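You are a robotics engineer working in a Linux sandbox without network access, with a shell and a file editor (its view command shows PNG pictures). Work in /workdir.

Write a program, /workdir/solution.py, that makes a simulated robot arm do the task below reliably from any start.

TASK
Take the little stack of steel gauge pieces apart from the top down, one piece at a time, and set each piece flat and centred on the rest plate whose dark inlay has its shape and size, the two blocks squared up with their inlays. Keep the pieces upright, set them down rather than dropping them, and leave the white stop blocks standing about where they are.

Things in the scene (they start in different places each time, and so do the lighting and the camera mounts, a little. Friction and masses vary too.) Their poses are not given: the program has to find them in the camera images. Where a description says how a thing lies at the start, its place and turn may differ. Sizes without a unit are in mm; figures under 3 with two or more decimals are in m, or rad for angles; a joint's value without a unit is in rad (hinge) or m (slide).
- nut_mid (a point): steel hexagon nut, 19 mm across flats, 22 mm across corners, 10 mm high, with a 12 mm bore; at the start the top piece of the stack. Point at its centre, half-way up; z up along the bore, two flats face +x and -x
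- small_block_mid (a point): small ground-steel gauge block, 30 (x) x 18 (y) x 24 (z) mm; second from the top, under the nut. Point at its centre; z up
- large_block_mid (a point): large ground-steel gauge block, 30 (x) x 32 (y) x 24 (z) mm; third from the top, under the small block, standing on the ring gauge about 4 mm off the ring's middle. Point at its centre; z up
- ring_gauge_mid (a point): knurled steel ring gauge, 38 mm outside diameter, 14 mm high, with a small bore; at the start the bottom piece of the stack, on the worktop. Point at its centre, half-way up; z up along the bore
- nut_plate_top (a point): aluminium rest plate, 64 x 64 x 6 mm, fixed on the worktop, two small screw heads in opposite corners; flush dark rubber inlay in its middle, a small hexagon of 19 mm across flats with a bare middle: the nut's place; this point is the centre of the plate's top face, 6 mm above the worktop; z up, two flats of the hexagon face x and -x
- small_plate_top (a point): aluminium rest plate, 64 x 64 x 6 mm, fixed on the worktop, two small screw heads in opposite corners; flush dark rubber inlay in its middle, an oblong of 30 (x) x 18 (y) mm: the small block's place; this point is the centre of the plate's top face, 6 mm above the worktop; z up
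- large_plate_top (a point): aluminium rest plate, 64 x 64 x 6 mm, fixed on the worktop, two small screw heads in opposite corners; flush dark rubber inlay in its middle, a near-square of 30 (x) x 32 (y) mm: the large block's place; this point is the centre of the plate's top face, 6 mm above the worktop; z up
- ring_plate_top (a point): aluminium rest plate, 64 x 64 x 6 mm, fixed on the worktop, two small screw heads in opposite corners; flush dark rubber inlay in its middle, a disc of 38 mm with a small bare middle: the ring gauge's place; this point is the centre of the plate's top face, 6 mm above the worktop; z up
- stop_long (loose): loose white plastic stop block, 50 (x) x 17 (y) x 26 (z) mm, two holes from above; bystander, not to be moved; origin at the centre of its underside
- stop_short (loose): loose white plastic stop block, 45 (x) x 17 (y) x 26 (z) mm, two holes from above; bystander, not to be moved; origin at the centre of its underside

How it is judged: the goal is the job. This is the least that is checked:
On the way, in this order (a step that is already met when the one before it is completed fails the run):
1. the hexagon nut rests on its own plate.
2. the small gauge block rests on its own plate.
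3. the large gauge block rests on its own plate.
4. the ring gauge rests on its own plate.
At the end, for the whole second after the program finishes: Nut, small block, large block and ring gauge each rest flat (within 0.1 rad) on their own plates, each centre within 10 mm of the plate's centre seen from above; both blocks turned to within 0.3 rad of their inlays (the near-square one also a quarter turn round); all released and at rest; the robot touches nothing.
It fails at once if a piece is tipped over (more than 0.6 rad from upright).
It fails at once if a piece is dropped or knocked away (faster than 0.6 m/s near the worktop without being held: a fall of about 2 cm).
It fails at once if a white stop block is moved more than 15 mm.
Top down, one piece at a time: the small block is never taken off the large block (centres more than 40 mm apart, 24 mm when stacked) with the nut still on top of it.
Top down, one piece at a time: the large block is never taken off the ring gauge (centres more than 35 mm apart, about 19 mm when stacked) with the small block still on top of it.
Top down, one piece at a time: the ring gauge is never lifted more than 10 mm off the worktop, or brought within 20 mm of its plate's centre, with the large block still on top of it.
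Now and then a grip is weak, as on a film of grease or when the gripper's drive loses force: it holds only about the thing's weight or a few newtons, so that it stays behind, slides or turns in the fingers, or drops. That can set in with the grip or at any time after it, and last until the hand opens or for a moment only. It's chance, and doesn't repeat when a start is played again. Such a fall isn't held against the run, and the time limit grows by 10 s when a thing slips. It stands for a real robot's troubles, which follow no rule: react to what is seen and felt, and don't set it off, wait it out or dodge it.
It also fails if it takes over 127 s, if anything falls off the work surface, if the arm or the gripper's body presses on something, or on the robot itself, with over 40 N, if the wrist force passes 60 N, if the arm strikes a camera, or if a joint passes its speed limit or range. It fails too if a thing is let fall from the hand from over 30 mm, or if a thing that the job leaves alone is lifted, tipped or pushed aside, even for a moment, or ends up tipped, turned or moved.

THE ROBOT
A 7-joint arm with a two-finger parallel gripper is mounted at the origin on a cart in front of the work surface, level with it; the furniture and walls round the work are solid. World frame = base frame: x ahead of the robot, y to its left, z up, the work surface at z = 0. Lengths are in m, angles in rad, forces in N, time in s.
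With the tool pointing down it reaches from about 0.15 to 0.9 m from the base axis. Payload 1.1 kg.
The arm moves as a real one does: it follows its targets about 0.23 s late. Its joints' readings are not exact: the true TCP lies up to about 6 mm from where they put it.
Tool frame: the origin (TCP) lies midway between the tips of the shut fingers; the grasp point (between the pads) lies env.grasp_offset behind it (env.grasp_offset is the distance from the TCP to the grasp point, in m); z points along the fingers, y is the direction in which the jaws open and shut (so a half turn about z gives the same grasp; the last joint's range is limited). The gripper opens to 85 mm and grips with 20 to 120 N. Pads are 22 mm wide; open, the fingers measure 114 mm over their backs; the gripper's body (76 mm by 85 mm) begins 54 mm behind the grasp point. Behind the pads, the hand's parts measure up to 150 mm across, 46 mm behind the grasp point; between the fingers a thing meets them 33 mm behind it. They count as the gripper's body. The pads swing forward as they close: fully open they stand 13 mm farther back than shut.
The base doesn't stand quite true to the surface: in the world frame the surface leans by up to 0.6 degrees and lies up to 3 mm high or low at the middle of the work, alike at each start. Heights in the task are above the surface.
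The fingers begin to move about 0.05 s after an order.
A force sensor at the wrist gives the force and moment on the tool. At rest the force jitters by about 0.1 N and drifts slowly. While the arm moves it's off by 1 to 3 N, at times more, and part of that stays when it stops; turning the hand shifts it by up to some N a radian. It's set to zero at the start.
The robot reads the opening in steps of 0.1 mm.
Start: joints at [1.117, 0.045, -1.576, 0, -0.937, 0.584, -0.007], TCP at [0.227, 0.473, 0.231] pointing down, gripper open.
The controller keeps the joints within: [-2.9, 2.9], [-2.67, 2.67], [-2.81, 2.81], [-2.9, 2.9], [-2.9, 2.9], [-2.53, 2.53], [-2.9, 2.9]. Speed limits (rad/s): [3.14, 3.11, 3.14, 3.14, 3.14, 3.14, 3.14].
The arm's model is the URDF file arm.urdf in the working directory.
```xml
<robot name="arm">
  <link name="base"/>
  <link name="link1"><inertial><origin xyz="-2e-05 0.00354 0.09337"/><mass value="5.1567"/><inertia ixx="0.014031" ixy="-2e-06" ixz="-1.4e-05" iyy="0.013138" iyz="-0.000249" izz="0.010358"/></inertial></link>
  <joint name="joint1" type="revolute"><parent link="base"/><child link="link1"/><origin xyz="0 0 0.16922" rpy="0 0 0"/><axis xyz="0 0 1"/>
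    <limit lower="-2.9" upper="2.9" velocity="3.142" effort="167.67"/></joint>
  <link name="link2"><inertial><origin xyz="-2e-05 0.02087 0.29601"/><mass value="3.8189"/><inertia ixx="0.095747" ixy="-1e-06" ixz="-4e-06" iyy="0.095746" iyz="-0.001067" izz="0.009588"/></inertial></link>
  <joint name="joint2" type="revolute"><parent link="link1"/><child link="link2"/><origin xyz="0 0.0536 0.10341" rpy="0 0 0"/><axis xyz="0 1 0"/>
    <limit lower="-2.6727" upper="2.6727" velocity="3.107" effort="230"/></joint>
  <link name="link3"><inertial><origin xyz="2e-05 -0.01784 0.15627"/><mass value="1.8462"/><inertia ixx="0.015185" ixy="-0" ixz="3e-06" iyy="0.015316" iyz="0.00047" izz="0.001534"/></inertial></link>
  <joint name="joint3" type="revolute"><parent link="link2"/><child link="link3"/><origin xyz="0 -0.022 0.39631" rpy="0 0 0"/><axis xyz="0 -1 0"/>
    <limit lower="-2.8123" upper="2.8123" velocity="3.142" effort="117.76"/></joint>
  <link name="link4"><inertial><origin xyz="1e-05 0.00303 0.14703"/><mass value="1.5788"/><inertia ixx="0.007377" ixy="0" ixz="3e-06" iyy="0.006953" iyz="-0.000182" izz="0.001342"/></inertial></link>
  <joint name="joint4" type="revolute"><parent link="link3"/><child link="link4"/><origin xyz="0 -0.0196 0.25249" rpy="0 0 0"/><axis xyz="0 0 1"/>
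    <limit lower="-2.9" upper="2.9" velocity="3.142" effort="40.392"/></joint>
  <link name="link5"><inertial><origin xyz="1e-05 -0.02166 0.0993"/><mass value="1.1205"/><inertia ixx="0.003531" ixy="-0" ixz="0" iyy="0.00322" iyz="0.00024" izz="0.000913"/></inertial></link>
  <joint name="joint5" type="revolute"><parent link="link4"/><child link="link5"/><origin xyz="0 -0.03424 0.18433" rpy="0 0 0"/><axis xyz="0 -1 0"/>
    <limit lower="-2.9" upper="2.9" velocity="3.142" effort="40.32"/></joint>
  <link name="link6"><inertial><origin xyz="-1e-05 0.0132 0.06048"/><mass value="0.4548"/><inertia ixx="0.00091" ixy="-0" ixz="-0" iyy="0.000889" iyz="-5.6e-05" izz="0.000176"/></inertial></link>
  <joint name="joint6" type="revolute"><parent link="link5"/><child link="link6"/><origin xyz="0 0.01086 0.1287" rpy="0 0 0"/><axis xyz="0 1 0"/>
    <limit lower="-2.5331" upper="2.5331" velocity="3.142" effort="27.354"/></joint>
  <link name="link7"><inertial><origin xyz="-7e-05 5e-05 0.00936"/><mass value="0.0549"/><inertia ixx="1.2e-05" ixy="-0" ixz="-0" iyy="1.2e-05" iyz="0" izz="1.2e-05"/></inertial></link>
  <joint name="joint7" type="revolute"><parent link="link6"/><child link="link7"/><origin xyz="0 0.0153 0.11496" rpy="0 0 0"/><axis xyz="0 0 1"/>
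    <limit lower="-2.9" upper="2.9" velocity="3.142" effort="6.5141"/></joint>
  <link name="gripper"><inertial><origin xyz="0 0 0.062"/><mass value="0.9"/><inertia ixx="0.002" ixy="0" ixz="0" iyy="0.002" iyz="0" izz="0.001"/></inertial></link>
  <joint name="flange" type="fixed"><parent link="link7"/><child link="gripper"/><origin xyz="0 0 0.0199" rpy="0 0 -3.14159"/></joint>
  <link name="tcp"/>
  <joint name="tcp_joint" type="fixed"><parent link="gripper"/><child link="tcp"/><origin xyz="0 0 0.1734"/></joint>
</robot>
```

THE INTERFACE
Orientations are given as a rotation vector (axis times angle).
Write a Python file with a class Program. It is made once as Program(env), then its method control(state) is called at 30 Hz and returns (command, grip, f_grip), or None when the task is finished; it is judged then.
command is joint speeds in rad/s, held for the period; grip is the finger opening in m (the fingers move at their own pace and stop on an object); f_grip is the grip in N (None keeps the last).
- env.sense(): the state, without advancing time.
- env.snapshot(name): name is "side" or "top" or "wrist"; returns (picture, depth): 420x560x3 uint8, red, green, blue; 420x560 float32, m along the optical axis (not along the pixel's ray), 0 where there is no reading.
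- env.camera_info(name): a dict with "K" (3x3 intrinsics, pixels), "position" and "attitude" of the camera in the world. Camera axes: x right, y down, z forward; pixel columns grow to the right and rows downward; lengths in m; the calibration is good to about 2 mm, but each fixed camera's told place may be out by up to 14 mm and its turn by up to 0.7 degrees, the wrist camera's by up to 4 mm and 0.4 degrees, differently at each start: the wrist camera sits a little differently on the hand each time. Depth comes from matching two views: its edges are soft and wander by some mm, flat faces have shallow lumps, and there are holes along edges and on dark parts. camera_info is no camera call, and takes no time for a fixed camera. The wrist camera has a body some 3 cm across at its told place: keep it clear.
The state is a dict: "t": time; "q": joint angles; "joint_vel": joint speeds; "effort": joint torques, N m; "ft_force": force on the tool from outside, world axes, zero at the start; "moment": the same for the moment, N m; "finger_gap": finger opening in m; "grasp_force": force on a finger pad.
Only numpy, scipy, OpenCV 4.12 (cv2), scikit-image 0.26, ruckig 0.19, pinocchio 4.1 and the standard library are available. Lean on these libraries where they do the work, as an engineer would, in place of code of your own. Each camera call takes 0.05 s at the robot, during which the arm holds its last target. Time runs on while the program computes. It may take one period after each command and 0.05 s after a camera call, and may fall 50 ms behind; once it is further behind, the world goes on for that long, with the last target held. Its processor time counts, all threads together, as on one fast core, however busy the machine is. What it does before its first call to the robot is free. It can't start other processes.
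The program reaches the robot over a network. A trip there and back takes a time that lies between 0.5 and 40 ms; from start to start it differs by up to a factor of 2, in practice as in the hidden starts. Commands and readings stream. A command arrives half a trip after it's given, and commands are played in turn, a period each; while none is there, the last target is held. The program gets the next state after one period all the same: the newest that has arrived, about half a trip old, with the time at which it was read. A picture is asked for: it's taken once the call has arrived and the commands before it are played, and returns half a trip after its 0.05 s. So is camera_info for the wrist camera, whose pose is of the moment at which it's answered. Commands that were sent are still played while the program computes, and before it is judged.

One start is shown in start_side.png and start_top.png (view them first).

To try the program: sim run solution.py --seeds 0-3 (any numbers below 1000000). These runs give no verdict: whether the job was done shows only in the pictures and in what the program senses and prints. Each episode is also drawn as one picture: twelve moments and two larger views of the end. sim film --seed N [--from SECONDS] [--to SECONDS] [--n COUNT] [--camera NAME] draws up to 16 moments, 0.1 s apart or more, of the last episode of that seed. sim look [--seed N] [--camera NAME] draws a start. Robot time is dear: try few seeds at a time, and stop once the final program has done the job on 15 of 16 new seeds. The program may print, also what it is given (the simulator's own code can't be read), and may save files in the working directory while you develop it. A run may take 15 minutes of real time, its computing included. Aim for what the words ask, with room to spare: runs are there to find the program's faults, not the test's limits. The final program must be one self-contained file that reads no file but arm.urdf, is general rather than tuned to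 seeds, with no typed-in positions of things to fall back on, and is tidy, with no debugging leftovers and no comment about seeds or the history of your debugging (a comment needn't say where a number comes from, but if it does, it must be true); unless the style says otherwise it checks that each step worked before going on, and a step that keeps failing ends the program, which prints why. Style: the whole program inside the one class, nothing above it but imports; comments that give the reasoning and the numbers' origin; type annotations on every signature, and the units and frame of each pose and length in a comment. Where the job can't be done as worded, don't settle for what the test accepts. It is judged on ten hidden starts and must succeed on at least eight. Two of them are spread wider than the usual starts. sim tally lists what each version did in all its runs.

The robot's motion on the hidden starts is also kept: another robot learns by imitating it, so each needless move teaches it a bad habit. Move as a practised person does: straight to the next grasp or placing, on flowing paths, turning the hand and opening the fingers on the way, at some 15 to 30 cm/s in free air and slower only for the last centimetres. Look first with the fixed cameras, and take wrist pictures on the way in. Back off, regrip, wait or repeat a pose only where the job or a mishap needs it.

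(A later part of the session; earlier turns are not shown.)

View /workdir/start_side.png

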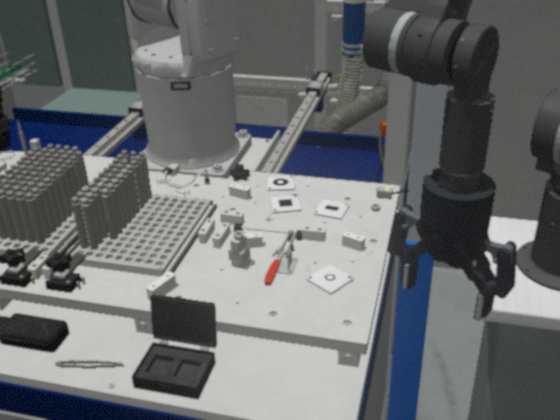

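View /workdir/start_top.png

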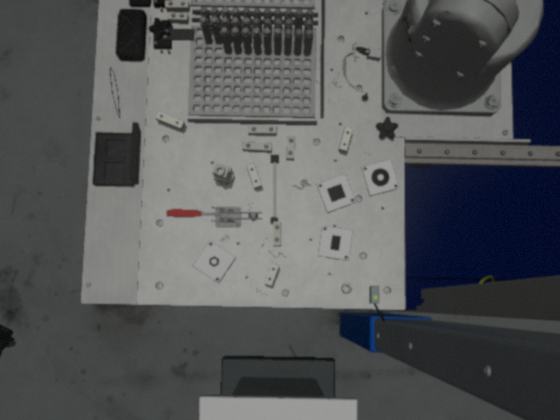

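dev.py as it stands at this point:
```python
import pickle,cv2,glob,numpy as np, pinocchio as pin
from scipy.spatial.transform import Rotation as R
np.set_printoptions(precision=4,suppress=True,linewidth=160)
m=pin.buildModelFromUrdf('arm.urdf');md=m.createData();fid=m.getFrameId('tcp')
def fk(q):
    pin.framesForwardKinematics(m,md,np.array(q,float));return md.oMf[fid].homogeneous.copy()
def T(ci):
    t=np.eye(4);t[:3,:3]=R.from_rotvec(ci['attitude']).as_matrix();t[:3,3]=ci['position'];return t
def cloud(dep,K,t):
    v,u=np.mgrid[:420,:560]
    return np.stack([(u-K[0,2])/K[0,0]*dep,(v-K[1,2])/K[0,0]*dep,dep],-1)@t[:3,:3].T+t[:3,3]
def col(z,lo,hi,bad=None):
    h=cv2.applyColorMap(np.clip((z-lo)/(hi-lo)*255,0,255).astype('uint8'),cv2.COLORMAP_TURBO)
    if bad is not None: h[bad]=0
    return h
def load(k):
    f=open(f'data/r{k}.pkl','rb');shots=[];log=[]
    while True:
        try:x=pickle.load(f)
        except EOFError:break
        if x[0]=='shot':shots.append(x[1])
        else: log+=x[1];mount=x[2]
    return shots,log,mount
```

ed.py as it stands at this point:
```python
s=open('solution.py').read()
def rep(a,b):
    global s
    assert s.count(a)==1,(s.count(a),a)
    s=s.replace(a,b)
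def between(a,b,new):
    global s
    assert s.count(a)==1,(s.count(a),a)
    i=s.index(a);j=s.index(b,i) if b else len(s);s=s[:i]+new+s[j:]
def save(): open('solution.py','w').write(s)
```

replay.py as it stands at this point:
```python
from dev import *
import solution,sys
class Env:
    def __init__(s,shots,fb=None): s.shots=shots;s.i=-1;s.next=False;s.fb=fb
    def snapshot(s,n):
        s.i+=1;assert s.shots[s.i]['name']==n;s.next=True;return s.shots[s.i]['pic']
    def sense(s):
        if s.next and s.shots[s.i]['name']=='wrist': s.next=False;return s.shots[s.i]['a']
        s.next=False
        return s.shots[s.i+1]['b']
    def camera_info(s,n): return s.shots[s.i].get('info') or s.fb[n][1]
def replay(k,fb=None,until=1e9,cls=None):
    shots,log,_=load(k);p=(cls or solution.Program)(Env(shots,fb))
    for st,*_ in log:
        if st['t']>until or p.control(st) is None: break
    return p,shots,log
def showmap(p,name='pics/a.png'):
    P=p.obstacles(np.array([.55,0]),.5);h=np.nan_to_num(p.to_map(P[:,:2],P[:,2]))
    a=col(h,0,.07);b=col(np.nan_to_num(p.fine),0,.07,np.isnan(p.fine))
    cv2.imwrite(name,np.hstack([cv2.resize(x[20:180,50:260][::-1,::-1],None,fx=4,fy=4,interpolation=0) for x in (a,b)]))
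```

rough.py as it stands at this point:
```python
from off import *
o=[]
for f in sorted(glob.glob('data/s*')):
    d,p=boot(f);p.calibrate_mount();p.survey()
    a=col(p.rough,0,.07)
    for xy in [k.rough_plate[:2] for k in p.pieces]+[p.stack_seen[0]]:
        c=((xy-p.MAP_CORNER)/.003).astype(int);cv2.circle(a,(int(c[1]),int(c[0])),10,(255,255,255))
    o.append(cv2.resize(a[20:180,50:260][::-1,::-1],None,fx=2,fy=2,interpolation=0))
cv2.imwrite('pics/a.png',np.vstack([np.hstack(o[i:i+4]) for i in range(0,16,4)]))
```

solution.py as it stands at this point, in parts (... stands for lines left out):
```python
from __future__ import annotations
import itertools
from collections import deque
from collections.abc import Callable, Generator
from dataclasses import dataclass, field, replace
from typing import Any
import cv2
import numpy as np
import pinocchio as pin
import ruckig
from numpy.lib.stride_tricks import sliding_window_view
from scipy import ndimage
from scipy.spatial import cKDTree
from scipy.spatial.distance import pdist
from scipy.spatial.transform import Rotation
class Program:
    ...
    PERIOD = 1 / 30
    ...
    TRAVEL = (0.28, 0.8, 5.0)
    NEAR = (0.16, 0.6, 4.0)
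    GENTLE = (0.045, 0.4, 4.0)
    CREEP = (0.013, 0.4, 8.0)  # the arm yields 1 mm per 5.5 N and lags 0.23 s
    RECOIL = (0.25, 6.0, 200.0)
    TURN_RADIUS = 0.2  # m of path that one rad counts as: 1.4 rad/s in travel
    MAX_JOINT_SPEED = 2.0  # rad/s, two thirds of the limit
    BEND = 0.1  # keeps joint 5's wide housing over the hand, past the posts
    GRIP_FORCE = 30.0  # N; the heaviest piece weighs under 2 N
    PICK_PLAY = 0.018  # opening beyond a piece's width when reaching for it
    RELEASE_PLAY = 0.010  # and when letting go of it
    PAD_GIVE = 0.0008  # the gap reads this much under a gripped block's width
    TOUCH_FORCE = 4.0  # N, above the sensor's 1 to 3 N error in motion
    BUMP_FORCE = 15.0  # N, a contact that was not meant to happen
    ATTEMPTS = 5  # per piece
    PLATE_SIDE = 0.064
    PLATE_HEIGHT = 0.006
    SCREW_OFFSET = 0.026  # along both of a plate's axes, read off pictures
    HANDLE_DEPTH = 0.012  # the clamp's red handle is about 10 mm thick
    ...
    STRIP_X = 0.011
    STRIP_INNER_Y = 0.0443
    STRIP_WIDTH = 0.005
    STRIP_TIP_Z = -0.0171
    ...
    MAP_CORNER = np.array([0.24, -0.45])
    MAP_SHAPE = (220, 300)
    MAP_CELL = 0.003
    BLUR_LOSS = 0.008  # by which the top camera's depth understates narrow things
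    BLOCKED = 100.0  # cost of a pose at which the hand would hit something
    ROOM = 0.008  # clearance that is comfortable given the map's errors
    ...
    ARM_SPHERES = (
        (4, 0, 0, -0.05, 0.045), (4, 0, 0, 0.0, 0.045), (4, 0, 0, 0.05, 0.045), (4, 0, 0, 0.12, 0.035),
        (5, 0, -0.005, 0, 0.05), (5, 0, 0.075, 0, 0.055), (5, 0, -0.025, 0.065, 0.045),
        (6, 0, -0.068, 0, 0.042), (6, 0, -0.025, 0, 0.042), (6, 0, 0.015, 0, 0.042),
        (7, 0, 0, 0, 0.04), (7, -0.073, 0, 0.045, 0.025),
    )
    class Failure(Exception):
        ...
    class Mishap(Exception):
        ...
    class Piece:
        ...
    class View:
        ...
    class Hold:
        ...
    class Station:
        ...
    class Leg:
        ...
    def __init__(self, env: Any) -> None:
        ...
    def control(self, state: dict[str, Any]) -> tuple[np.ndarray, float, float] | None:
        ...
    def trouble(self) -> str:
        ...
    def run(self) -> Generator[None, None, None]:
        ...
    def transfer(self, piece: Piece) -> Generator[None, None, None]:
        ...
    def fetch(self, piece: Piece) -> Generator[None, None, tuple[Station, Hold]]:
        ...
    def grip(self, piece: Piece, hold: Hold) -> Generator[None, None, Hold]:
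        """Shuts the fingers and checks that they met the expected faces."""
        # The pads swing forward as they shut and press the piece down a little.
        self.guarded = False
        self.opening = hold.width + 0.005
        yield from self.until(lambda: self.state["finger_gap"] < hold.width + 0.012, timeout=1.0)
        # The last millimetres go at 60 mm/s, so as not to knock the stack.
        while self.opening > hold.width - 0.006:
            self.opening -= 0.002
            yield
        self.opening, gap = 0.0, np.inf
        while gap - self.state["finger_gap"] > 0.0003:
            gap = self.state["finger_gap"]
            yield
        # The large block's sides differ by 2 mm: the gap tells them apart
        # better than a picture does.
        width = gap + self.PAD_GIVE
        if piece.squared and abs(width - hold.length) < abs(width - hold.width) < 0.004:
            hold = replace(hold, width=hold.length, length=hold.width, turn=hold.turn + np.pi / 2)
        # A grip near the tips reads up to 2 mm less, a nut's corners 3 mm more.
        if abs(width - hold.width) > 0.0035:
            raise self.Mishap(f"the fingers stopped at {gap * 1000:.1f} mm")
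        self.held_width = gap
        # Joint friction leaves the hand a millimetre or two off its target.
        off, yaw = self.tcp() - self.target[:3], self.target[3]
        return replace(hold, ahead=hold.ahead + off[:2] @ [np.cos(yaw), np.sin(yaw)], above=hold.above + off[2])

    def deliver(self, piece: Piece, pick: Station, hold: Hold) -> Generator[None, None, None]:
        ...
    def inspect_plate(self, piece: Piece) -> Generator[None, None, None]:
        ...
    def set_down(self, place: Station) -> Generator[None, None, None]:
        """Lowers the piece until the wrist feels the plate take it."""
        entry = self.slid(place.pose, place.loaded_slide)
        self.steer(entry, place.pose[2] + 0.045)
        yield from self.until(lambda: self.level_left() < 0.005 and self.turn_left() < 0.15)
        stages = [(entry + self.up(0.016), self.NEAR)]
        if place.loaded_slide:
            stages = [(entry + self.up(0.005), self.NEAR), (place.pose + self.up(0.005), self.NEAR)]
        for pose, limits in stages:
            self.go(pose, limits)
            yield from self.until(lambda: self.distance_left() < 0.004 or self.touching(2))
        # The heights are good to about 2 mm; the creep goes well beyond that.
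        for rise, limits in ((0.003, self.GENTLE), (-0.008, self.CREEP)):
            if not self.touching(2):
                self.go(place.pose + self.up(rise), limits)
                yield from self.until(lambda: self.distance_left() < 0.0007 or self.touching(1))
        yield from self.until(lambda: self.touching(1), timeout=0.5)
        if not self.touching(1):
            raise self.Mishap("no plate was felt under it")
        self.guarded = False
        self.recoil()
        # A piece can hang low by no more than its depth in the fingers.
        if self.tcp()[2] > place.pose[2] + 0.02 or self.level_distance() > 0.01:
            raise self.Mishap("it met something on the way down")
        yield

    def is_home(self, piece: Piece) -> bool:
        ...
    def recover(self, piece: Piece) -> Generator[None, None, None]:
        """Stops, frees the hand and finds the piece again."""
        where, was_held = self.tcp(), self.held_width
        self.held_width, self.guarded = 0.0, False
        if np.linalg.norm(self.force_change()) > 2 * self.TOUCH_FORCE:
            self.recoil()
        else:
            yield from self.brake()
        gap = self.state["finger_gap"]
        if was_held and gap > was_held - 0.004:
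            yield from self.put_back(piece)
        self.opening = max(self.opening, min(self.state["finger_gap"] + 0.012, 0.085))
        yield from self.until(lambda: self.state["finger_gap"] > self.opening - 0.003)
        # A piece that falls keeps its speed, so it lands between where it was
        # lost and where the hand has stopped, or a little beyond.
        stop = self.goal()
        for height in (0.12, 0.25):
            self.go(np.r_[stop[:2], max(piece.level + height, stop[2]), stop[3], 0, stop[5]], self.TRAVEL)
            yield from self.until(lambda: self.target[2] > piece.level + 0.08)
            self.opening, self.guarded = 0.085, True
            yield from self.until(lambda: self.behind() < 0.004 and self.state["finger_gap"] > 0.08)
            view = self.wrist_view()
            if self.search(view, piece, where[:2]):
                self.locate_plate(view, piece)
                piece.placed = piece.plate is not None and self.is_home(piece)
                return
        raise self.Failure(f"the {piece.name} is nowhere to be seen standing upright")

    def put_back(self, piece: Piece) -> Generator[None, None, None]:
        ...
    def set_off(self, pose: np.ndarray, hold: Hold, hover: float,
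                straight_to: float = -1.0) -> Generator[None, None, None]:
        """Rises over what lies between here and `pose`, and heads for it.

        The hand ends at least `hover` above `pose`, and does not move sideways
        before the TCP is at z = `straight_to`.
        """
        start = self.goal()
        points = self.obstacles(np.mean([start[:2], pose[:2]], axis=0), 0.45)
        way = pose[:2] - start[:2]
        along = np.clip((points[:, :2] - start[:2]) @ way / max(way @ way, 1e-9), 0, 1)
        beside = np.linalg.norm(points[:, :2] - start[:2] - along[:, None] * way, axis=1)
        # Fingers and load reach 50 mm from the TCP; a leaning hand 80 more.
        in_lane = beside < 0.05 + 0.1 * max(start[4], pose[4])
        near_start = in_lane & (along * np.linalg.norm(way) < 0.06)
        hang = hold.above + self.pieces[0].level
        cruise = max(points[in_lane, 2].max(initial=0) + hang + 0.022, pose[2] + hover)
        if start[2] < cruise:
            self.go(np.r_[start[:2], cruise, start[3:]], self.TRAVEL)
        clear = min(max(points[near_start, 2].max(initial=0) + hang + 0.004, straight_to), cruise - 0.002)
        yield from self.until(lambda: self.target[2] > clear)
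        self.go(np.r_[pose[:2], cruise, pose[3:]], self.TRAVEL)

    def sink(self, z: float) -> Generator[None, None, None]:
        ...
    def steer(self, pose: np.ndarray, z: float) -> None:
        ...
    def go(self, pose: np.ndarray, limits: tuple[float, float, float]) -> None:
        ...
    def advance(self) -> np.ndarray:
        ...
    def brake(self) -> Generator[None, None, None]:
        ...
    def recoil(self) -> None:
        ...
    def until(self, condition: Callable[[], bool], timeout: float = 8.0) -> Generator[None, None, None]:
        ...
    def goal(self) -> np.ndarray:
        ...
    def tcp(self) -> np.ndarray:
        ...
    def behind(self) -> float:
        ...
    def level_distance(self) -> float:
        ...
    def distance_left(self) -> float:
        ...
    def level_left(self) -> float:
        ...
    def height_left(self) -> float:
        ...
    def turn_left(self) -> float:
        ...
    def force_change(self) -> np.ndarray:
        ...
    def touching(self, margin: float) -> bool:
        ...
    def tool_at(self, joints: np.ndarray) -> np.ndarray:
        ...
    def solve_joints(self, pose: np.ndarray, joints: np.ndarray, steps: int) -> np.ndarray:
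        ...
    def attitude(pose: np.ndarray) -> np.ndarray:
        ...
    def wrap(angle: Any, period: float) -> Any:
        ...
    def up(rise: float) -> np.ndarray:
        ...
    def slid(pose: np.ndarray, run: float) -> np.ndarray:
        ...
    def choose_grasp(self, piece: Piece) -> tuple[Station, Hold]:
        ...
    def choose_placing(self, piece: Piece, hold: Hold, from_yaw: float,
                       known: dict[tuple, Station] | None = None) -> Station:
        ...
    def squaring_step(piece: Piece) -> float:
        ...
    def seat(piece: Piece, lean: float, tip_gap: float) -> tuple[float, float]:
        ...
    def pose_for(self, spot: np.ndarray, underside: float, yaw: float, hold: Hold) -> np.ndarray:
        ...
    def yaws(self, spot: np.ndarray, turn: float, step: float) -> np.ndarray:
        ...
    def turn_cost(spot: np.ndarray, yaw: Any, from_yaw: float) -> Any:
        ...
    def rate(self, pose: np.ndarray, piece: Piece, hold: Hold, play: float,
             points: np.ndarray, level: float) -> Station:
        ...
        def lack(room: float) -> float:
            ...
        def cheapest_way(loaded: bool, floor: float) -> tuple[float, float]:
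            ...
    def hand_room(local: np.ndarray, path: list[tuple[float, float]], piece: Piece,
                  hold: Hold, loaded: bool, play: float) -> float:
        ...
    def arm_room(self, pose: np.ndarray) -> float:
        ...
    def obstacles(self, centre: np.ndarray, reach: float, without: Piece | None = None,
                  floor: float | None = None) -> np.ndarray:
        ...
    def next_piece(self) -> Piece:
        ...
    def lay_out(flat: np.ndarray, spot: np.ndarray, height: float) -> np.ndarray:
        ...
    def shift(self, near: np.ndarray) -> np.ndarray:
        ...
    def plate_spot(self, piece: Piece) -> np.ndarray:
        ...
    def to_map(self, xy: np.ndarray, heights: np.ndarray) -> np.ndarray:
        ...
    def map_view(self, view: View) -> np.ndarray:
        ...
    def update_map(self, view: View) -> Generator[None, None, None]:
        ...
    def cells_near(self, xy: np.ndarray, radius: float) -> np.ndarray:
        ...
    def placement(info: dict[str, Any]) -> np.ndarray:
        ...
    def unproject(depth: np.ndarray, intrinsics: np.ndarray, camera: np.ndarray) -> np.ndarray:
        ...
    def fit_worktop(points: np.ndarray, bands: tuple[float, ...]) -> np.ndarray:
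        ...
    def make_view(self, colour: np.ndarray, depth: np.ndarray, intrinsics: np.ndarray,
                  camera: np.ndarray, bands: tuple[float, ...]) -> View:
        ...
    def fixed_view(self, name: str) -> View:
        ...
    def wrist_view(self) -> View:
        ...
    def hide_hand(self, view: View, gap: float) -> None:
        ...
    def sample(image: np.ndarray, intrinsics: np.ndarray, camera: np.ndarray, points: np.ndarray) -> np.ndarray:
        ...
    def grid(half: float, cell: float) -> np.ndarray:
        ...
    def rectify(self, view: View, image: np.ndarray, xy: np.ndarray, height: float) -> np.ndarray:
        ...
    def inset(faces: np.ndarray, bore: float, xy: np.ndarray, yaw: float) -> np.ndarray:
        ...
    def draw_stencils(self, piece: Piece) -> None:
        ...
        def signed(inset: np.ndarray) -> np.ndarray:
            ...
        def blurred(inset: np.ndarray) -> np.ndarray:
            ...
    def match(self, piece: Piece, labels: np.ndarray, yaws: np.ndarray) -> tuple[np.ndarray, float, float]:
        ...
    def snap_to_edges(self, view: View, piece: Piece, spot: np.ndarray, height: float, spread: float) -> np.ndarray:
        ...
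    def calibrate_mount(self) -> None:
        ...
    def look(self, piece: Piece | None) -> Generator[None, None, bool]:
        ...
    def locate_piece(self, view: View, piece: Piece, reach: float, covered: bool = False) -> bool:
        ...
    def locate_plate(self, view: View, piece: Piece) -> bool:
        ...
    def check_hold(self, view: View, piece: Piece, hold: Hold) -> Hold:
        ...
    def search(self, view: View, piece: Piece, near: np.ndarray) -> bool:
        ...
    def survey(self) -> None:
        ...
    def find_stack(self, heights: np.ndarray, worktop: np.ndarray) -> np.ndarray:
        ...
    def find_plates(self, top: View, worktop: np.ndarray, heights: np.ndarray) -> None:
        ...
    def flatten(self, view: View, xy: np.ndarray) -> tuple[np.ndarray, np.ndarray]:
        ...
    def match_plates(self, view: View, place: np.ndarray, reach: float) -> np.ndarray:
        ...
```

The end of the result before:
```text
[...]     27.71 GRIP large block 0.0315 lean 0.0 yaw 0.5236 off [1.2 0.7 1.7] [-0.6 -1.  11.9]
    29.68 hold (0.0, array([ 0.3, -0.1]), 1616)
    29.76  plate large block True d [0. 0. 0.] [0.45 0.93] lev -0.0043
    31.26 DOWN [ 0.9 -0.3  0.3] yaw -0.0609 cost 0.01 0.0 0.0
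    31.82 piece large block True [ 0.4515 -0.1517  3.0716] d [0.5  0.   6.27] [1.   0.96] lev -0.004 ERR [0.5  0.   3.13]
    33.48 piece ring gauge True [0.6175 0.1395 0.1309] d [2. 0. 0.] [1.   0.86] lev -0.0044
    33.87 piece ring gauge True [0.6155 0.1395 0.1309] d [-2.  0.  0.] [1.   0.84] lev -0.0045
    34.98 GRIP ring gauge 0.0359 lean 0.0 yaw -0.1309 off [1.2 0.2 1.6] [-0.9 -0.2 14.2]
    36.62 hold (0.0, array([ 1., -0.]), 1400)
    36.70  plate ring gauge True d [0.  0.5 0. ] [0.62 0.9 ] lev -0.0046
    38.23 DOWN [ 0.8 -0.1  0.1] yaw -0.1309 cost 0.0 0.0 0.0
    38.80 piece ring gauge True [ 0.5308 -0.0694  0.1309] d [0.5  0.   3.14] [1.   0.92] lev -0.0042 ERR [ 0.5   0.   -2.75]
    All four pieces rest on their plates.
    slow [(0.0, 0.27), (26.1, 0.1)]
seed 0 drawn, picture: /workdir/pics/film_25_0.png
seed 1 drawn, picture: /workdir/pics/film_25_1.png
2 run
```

```bash
cd /workdir; cat > show.py <<'E'
from dev import *
import sys
shots,log,mount=load(sys.argv[1]);a,b=float(sys.argv[2]),float(sys.argv[3]);o=[]
for s in shots:
    if 'cam' in s and a<s['b']['t']<b:
        im,dep=s['pic'];P=cloud(dep,s['K'],s['cam']);h=P[...,2]-P[...,:2]@s['plane'][:2]-s['plane'][2]
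        im=im[...,::-1].copy()
        for n,spot,top,r,old in s.get('loc',[]):
            w=np.r_[spot[:2],top+s['plane']@np.r_[spot[:2],1]];q=(w-s['cam'][:3,3])@s['cam'][:3,:3];u=s['K']@q/q[2]
            cv2.circle(im,(int(u[0]),int(u[1])),2,(0,255,0) if r else (0,0,255),-1)
        cv2.putText(im,f"{s['b']['t']:.2f}",(5,20),0,.7,(0,255,255),2);print(s['b']['t'],s['a']['t'],s['plane'])
        o.append(np.hstack([im,col(h,-.01,.08,dep==0)]))
o=o[:6]
if len(o)%2:o.append(o[0]*0)
cv2.imwrite('pics/a.png',np.vstack([np.hstack(o[i:i+2]) for i in range(0,len(o),2)]))
E
python show.py 36432 0 5; python - <<'E'
from dev import *
shots,log,mount=load(35417)
for a,b in ((19.9,21.4),):
  for st,tg,op,t in log:
    if a<st['t']<b: print(f"{st['t']:.2f}",(tg[:3]*1e3).round(1),((fk(st['q'])[:3,3]-tg[:3])*1e3).round(1),op,round(st['finger_gap']*1e3,1),round(st['grasp_force'],1),st['ft_force'].round(1))
E
```

View /workdir/pics/a.png

```text
3.05 3.1 [-0.005   0.0071 -0.0011]
3.6 3.6583 [-0.006   0.0069 -0.0005]
3.9583 4.0083 [-0.0064  0.0068 -0.0004]
4.775 4.825 [-0.0058  0.0071 -0.0007]
4.825 4.875 [-0.0064  0.007  -0.0004]
4.875 4.9333 [-0.006   0.007  -0.0006]
19.93 [ 450.9 -152.    60.9] [ 1.4  1.2 11. ] 0.0 31.4 31.2 [-1.1 -0.2 -1.5]
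19.97 [ 451.2 -151.9   56.1] [ 1.1  0.8 15.6] 0.0 31.4 31.2 [-0.8  0.3 -1.2]
20.00 [ 451.4 -151.8   50.8] [ 1.   0.4 20.5] 0.0 31.4 31.2 [-1.2  0.1 -1.3]
20.03 [ 451.6 -151.8   45.3] [ 1.1  0.1 25.4] 0.0 31.4 31.2 [-1.5  0.  -1.2]
20.07 [ 451.7 -151.8   39.8] [ 1.5 -0.2 29.8] 0.0 31.4 31.2 [-2.2 -0.3 -0.3]
20.10 [ 451.8 -151.7   34.8] [ 1.9 -0.4 33.1] 0.0 31.4 31.3 [-1.4  0.7 -1.3]
20.13 [ 451.8 -151.7   30.5] [ 2.3 -0.6 34.8] 0.0 31.4 31.3 [-1.7  0.7  0.1]
20.17 [ 451.8 -151.7   27.1] [ 2.5 -0.7 34.6] 0.0 31.4 31.3 [-0.9  0.5  0. ]
20.20 [ 451.8 -151.7   24.8] [ 2.5 -0.7 32.8] 0.0 31.4 31.3 [-1.1  1.6  0.1]
20.23 [ 451.8 -151.7   23.4] [ 2.2 -0.6 29.5] 0.0 31.4 31.2 [-0.4  1.8 -0.9]
20.27 [ 451.8 -151.7   22.5] [ 1.7 -0.4 25.6] 0.0 31.4 31.2 [ 0.7  1.4 -1.8]
20.30 [ 451.8 -151.7   21.7] [ 1.2 -0.2 21.7] 0.0 31.4 31.2 [-1.3 -0.  -2.6]
20.33 [ 451.8 -151.7   20.8] [ 0.7 -0.  18.3] 0.0 31.4 31.2 [-1.  -0.2 -2.1]
20.37 [ 451.8 -151.7   19.6] [ 0.2  0.1 15.8] 0.0 31.4 31.2 [-1.  -0.3 -1.5]
20.40 [ 451.8 -151.7   18.1] [-0.1  0.2 14.1] 0.0 31.4 31.2 [-1.6 -0.1 -2.4]
20.43 [ 451.8 -151.7   16.6] [-0.2  0.2 13. ] 0.0 31.4 31.2 [-0.4  0.8 -3. ]
20.47 [ 451.8 -151.7   15.1] [-0.1  0.1 12.4] 0.0 31.4 31.2 [-0.6 -0.3 -2.5]
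20.50 [ 451.8 -151.7   13.6] [ 0.1  0.  12.2] 0.0 31.4 31.2 [-0.8  0.3 -1.8]
20.53 [ 451.8 -151.7   12.2] [ 0.3 -0.1 12. ] 0.0 31.4 31.2 [-0.7  0.4 -0.8]
20.57 [ 451.8 -151.7   10.9] [ 0.6 -0.2 11.8] 0.0 31.4 31.2 [-0.9 -0.4 -1.3]
20.60 [ 451.8 -151.7   10. ] [ 0.8 -0.3 11.2] 0.0 31.4 31.2 [-1.5 -0.5 -1.5]
20.63 [ 451.8 -151.7    9.5] [ 0.9 -0.3 10.3] 0.0 31.4 31.2 [-1.2 -0.7 -1.3]
20.67 [ 451.8 -151.7    9. ] [ 0.9 -0.4  9.3] 0.0 31.4 31.2 [-1.3 -0.2 -1.1]
20.70 [ 451.8 -151.7    8.6] [ 0.9 -0.3  8.3] 0.0 31.4 31.2 [-0.5  0.  -0.6]
20.73 [ 451.8 -151.7    8.1] [ 0.9 -0.3  7.4] 0.0 31.4 31.2 [-1.1 -0.1 -1. ]
20.77 [ 451.8 -151.7    7.7] [ 0.8 -0.3  6.6] 0.0 31.4 31.2 [-1.2 -0.2 -1.4]
20.80 [ 451.8 -151.7    7.3] [ 0.7 -0.3  5.9] 0.0 31.4 31.2 [-1.1 -0.5 -1.5]
20.83 [ 451.8 -151.7    6.8] [ 0.7 -0.3  5.4] 0.0 31.4 31.2 [-1.2 -0.5 -1.2]
20.87 [ 451.8 -151.7    6.4] [ 0.7 -0.3  5. ] 0.0 31.4 31.2 [-1.3 -0.6 -1.9]
20.90 [ 451.8 -151.7    6. ] [ 0.7 -0.3  4.7] 0.0 31.4 31.2 [-1.3 -1.  -2. ]
20.93 [ 451.8 -151.7    5.5] [ 0.7 -0.3  4.5] 0.0 31.4 31.2 [-1.  -0.2 -1.7]
20.97 [ 451.8 -151.7    5.1] [ 0.7 -0.3  4.4] 0.0 31.4 31.2 [-0.9  0.1 -1.5]
21.00 [ 451.8 -151.7    4.7] [ 0.8 -0.3  4.3] 0.0 31.4 31.2 [-0.9  0.4 -1.3]
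21.03 [ 451.8 -151.7    4.2] [ 0.8 -0.3  4.2] 0.0 31.4 31.2 [-0.9  0.2 -1.5]
21.07 [ 451.8 -151.7    3.8] [ 0.8 -0.3  4.2] 0.0 31.4 31.2 [-1.1 -0.1 -1.2]
21.10 [ 451.8 -151.7    3.4] [ 0.8 -0.3  4.1] 0.0 31.4 31.2 [-0.8 -0.1 -1.4]
21.13 [ 451.8 -151.7    2.9] [ 0.8 -0.3  4.1] 0.0 31.4 31.2 [-1.1  0.2 -1.6]
21.17 [ 451.8 -151.7    2.5] [ 0.8 -0.3  4. ] 0.0 31.4 31.2 [-0.9 -0.  -1.8]
21.20 [ 452.  -151.8    3.6] [ 0.6 -0.2  2.7] 0.0 31.4 33.1 [-1.   0.6 13.7]
21.23 [ 452.6 -152.     6.3] [ 0.1 -0.   0. ] 0.0 31.4 33.5 [-2.3  1.  16.4]
21.27 [ 452.6 -152.     7. ] [ 0.  -0.  -0.7] 0.0 31.4 33.5 [-2.4  1.  16.1]
21.30 [ 452.6 -152.     7.9] [ 0.  -0.  -1.6] 0.0 31.4 33.4 [-2.8  1.1 16. ]
21.33 [ 452.6 -152.     9.4] [-0.  -0.  -3.1] 0.0 31.4 33.4 [-2.6  1.1 16. ]
21.37 [ 452.6 -152.    11.6] [ 0.   0.  -5.3] 0.0 31.4 33.4 [-2.4  1.2 15.9]
```

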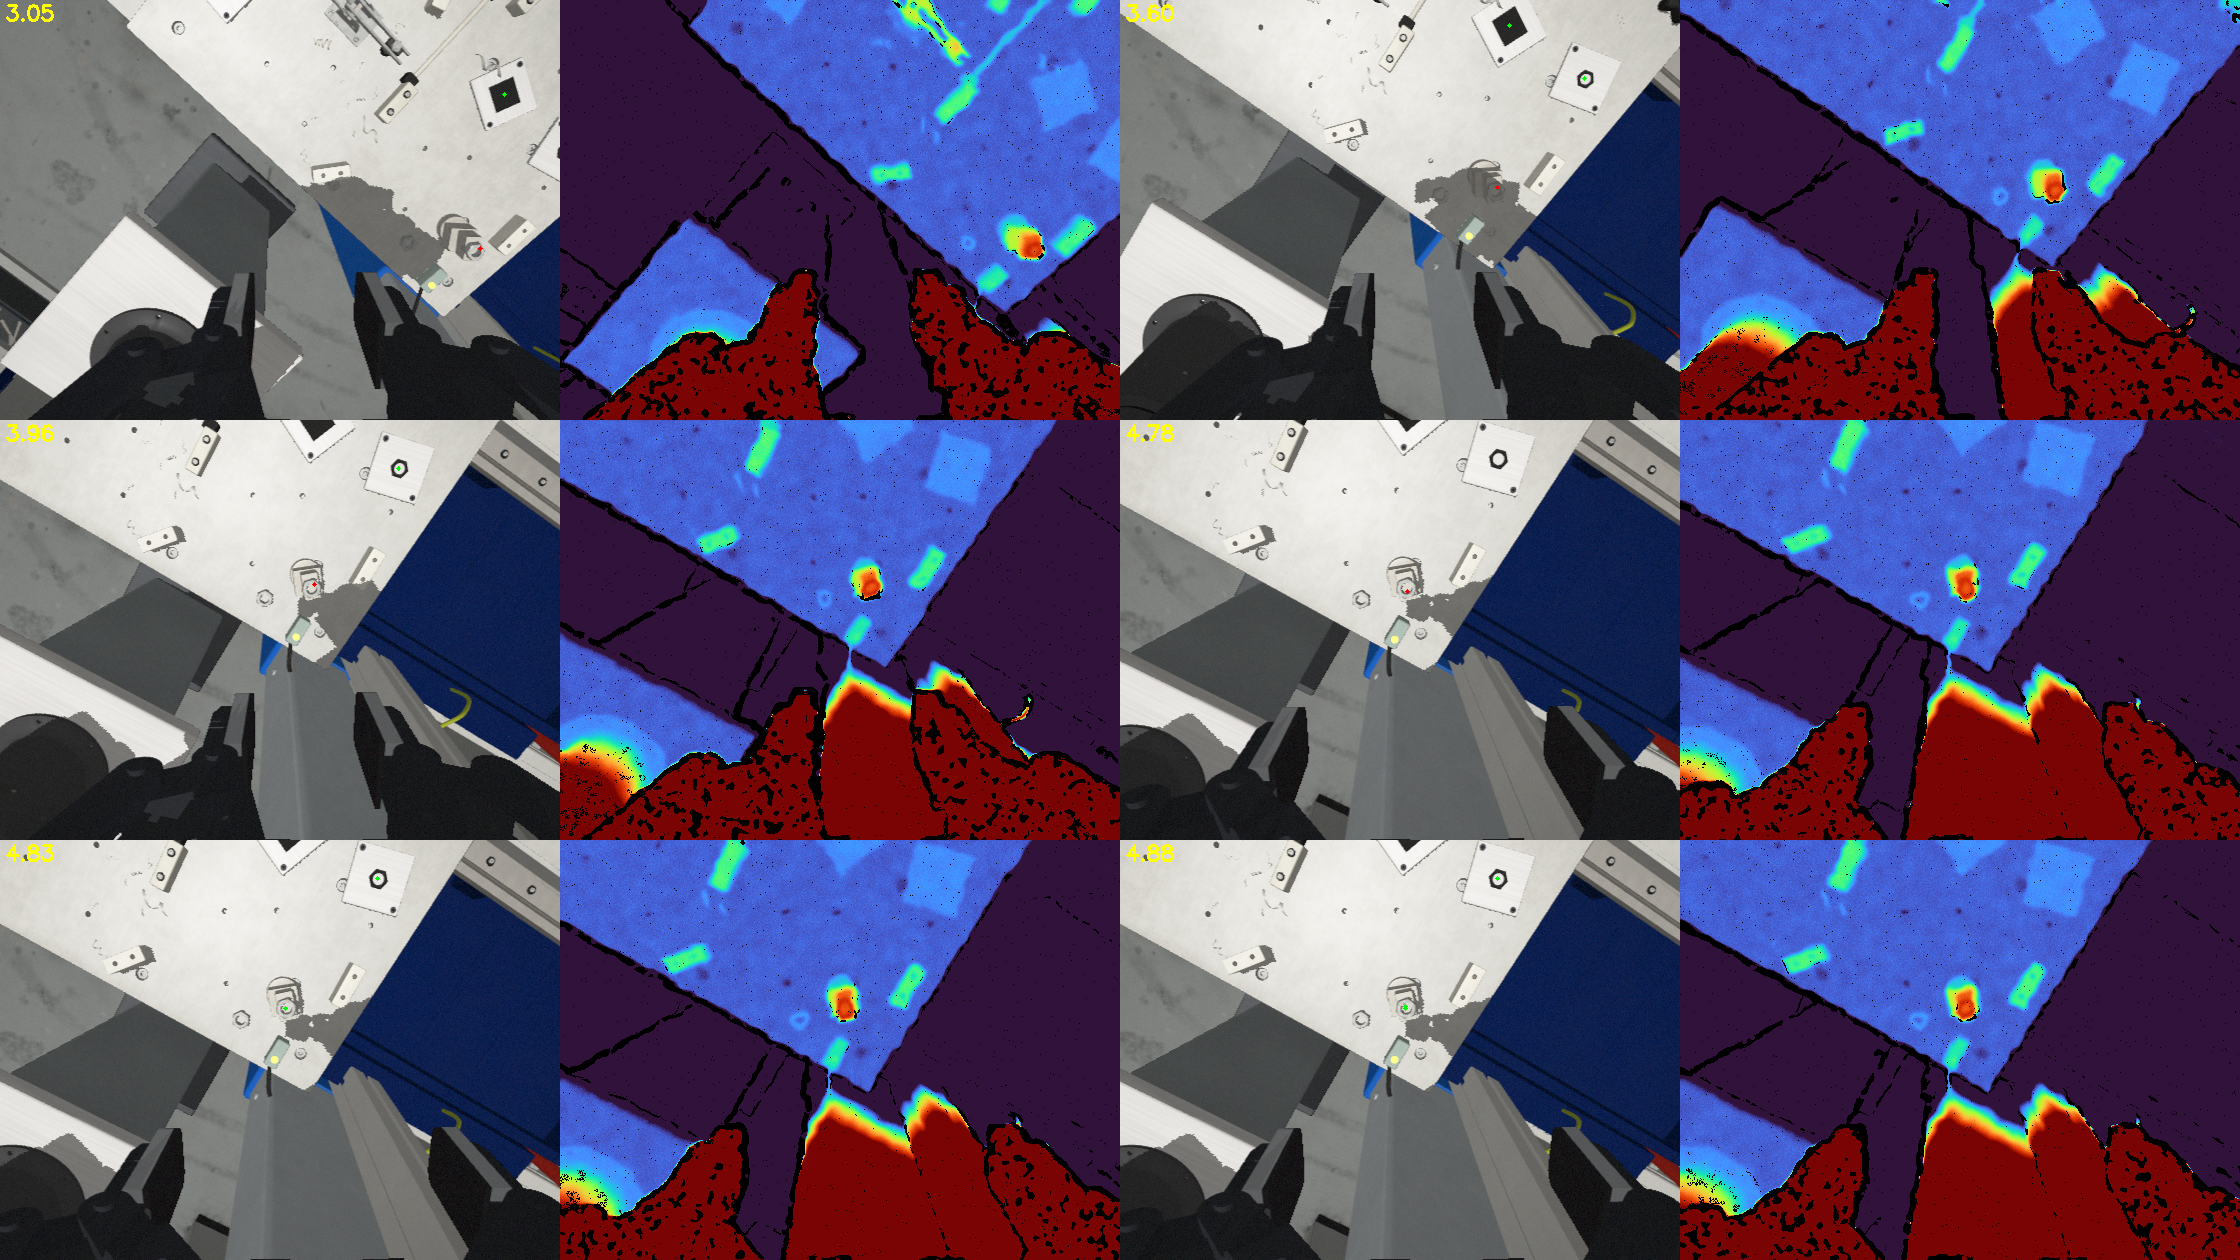

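```bash
cd /workdir; python - <<'E'
from ed import *
rep("""        in_lane = beside < 0.05 + 0.1 * max(start[4], pose[4])
""","""        # Posts and the like are not for flying over; `arm_room` keeps off them.
        in_lane = (beside < 0.05 + 0.1 * max(start[4], pose[4])) & (points[:, 2] < 0.085)
""")
rep("""        for rise, limits in ((0.003, self.GENTLE)""","""        self.guarded = False
        for rise, limits in ((0.001, self.GENTLE)""")
rep("""        self.guarded = False
        self.recoil()
        # A piece""","""        self.recoil()
        # A piece""")
save()
E
cat > timing.py <<'E'
from dev import *
import sys,collections
A=[];B=[]
for k in sys.argv[1:]:
    shots,log,mount=load(k);G=collections.defaultdict(list)
    for s in shots:
        if 'cam' not in s: continue
        a,b=s['a'],s['b'];Ta,Tb=fk(a['q']),fk(b['q']);dt=a['t']-b['t']
        for n,spot,top,r,old in s.get('loc',[]):
            if r and top not in(0.016,0.03,0.02) and (top==.006 or n==s['loc'][0][0]):
                w=np.r_[spot[:2],top,1];v=(Ta@np.linalg.inv(Tb)@w-w)[:2]/dt
                G[n,round(top,3)].append(np.r_[spot[:2],v,dt])
    for g,v in G.items():
        v=np.array(v)
        if len(v)>1:
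            ref=v[np.linalg.norm(v[:,2:4],axis=1).argmin()]
            for x in v:
                if np.linalg.norm(x[2:4]-ref[2:4])>.04:
                    d=x-ref;print(k,g,(d[:2]*1e3).round(1),d[2:4].round(2),round(x[4],3),'lag ms',round(-1e3*d[:2]@d[2:4]/(d[2:4]@d[2:4]),1))
E
python timing.py 35417 36432;python - <<'E'
from replay import *
p,shots,log=replay(36432);showmap(p)
print([(k.spot,k.base,k.placed) for k in p.pieces])
E
```

```text
35417 ('nut', 0.072) [ 1.  -2.5] [ 0.16 -0.18] 0.058 lag ms -10.5
35417 ('nut', 0.072) [ 0.5 -0.5] [ 0.05 -0.07] 0.05 lag ms -8.5
35417 ('small block', 0.062) [ 1. -1.] [-0.    0.12] 0.05 lag ms 8.6
35417 ('large block', 0.038) [-1.2  0.3] [ 0.15 -0.06] 0.05 lag ms 7.2
35417 ('ring gauge', 0.014) [2. 0.] [0.05 0.13] 0.05 lag ms -5.2
36432 ('nut', 0.006) [ 0.  -2.5] [ 0.05 -0.31] 0.058 lag ms -7.9
36432 ('nut', 0.006) [0. 0.] [ 0.04 -0.16] 0.05 lag ms 0.0
nut, attempt 1: it is not where it was expected
[(array([ 0.429, -0.168,  0.   ]), 0.062, False), (array([ 0.429, -0.168,  0.   ]), 0.038, False), (array([ 0.429, -0.168,  0.   ]), 0.014, False), (array([ 0.429, -0.168,  0.   ]), 0, False)]
```

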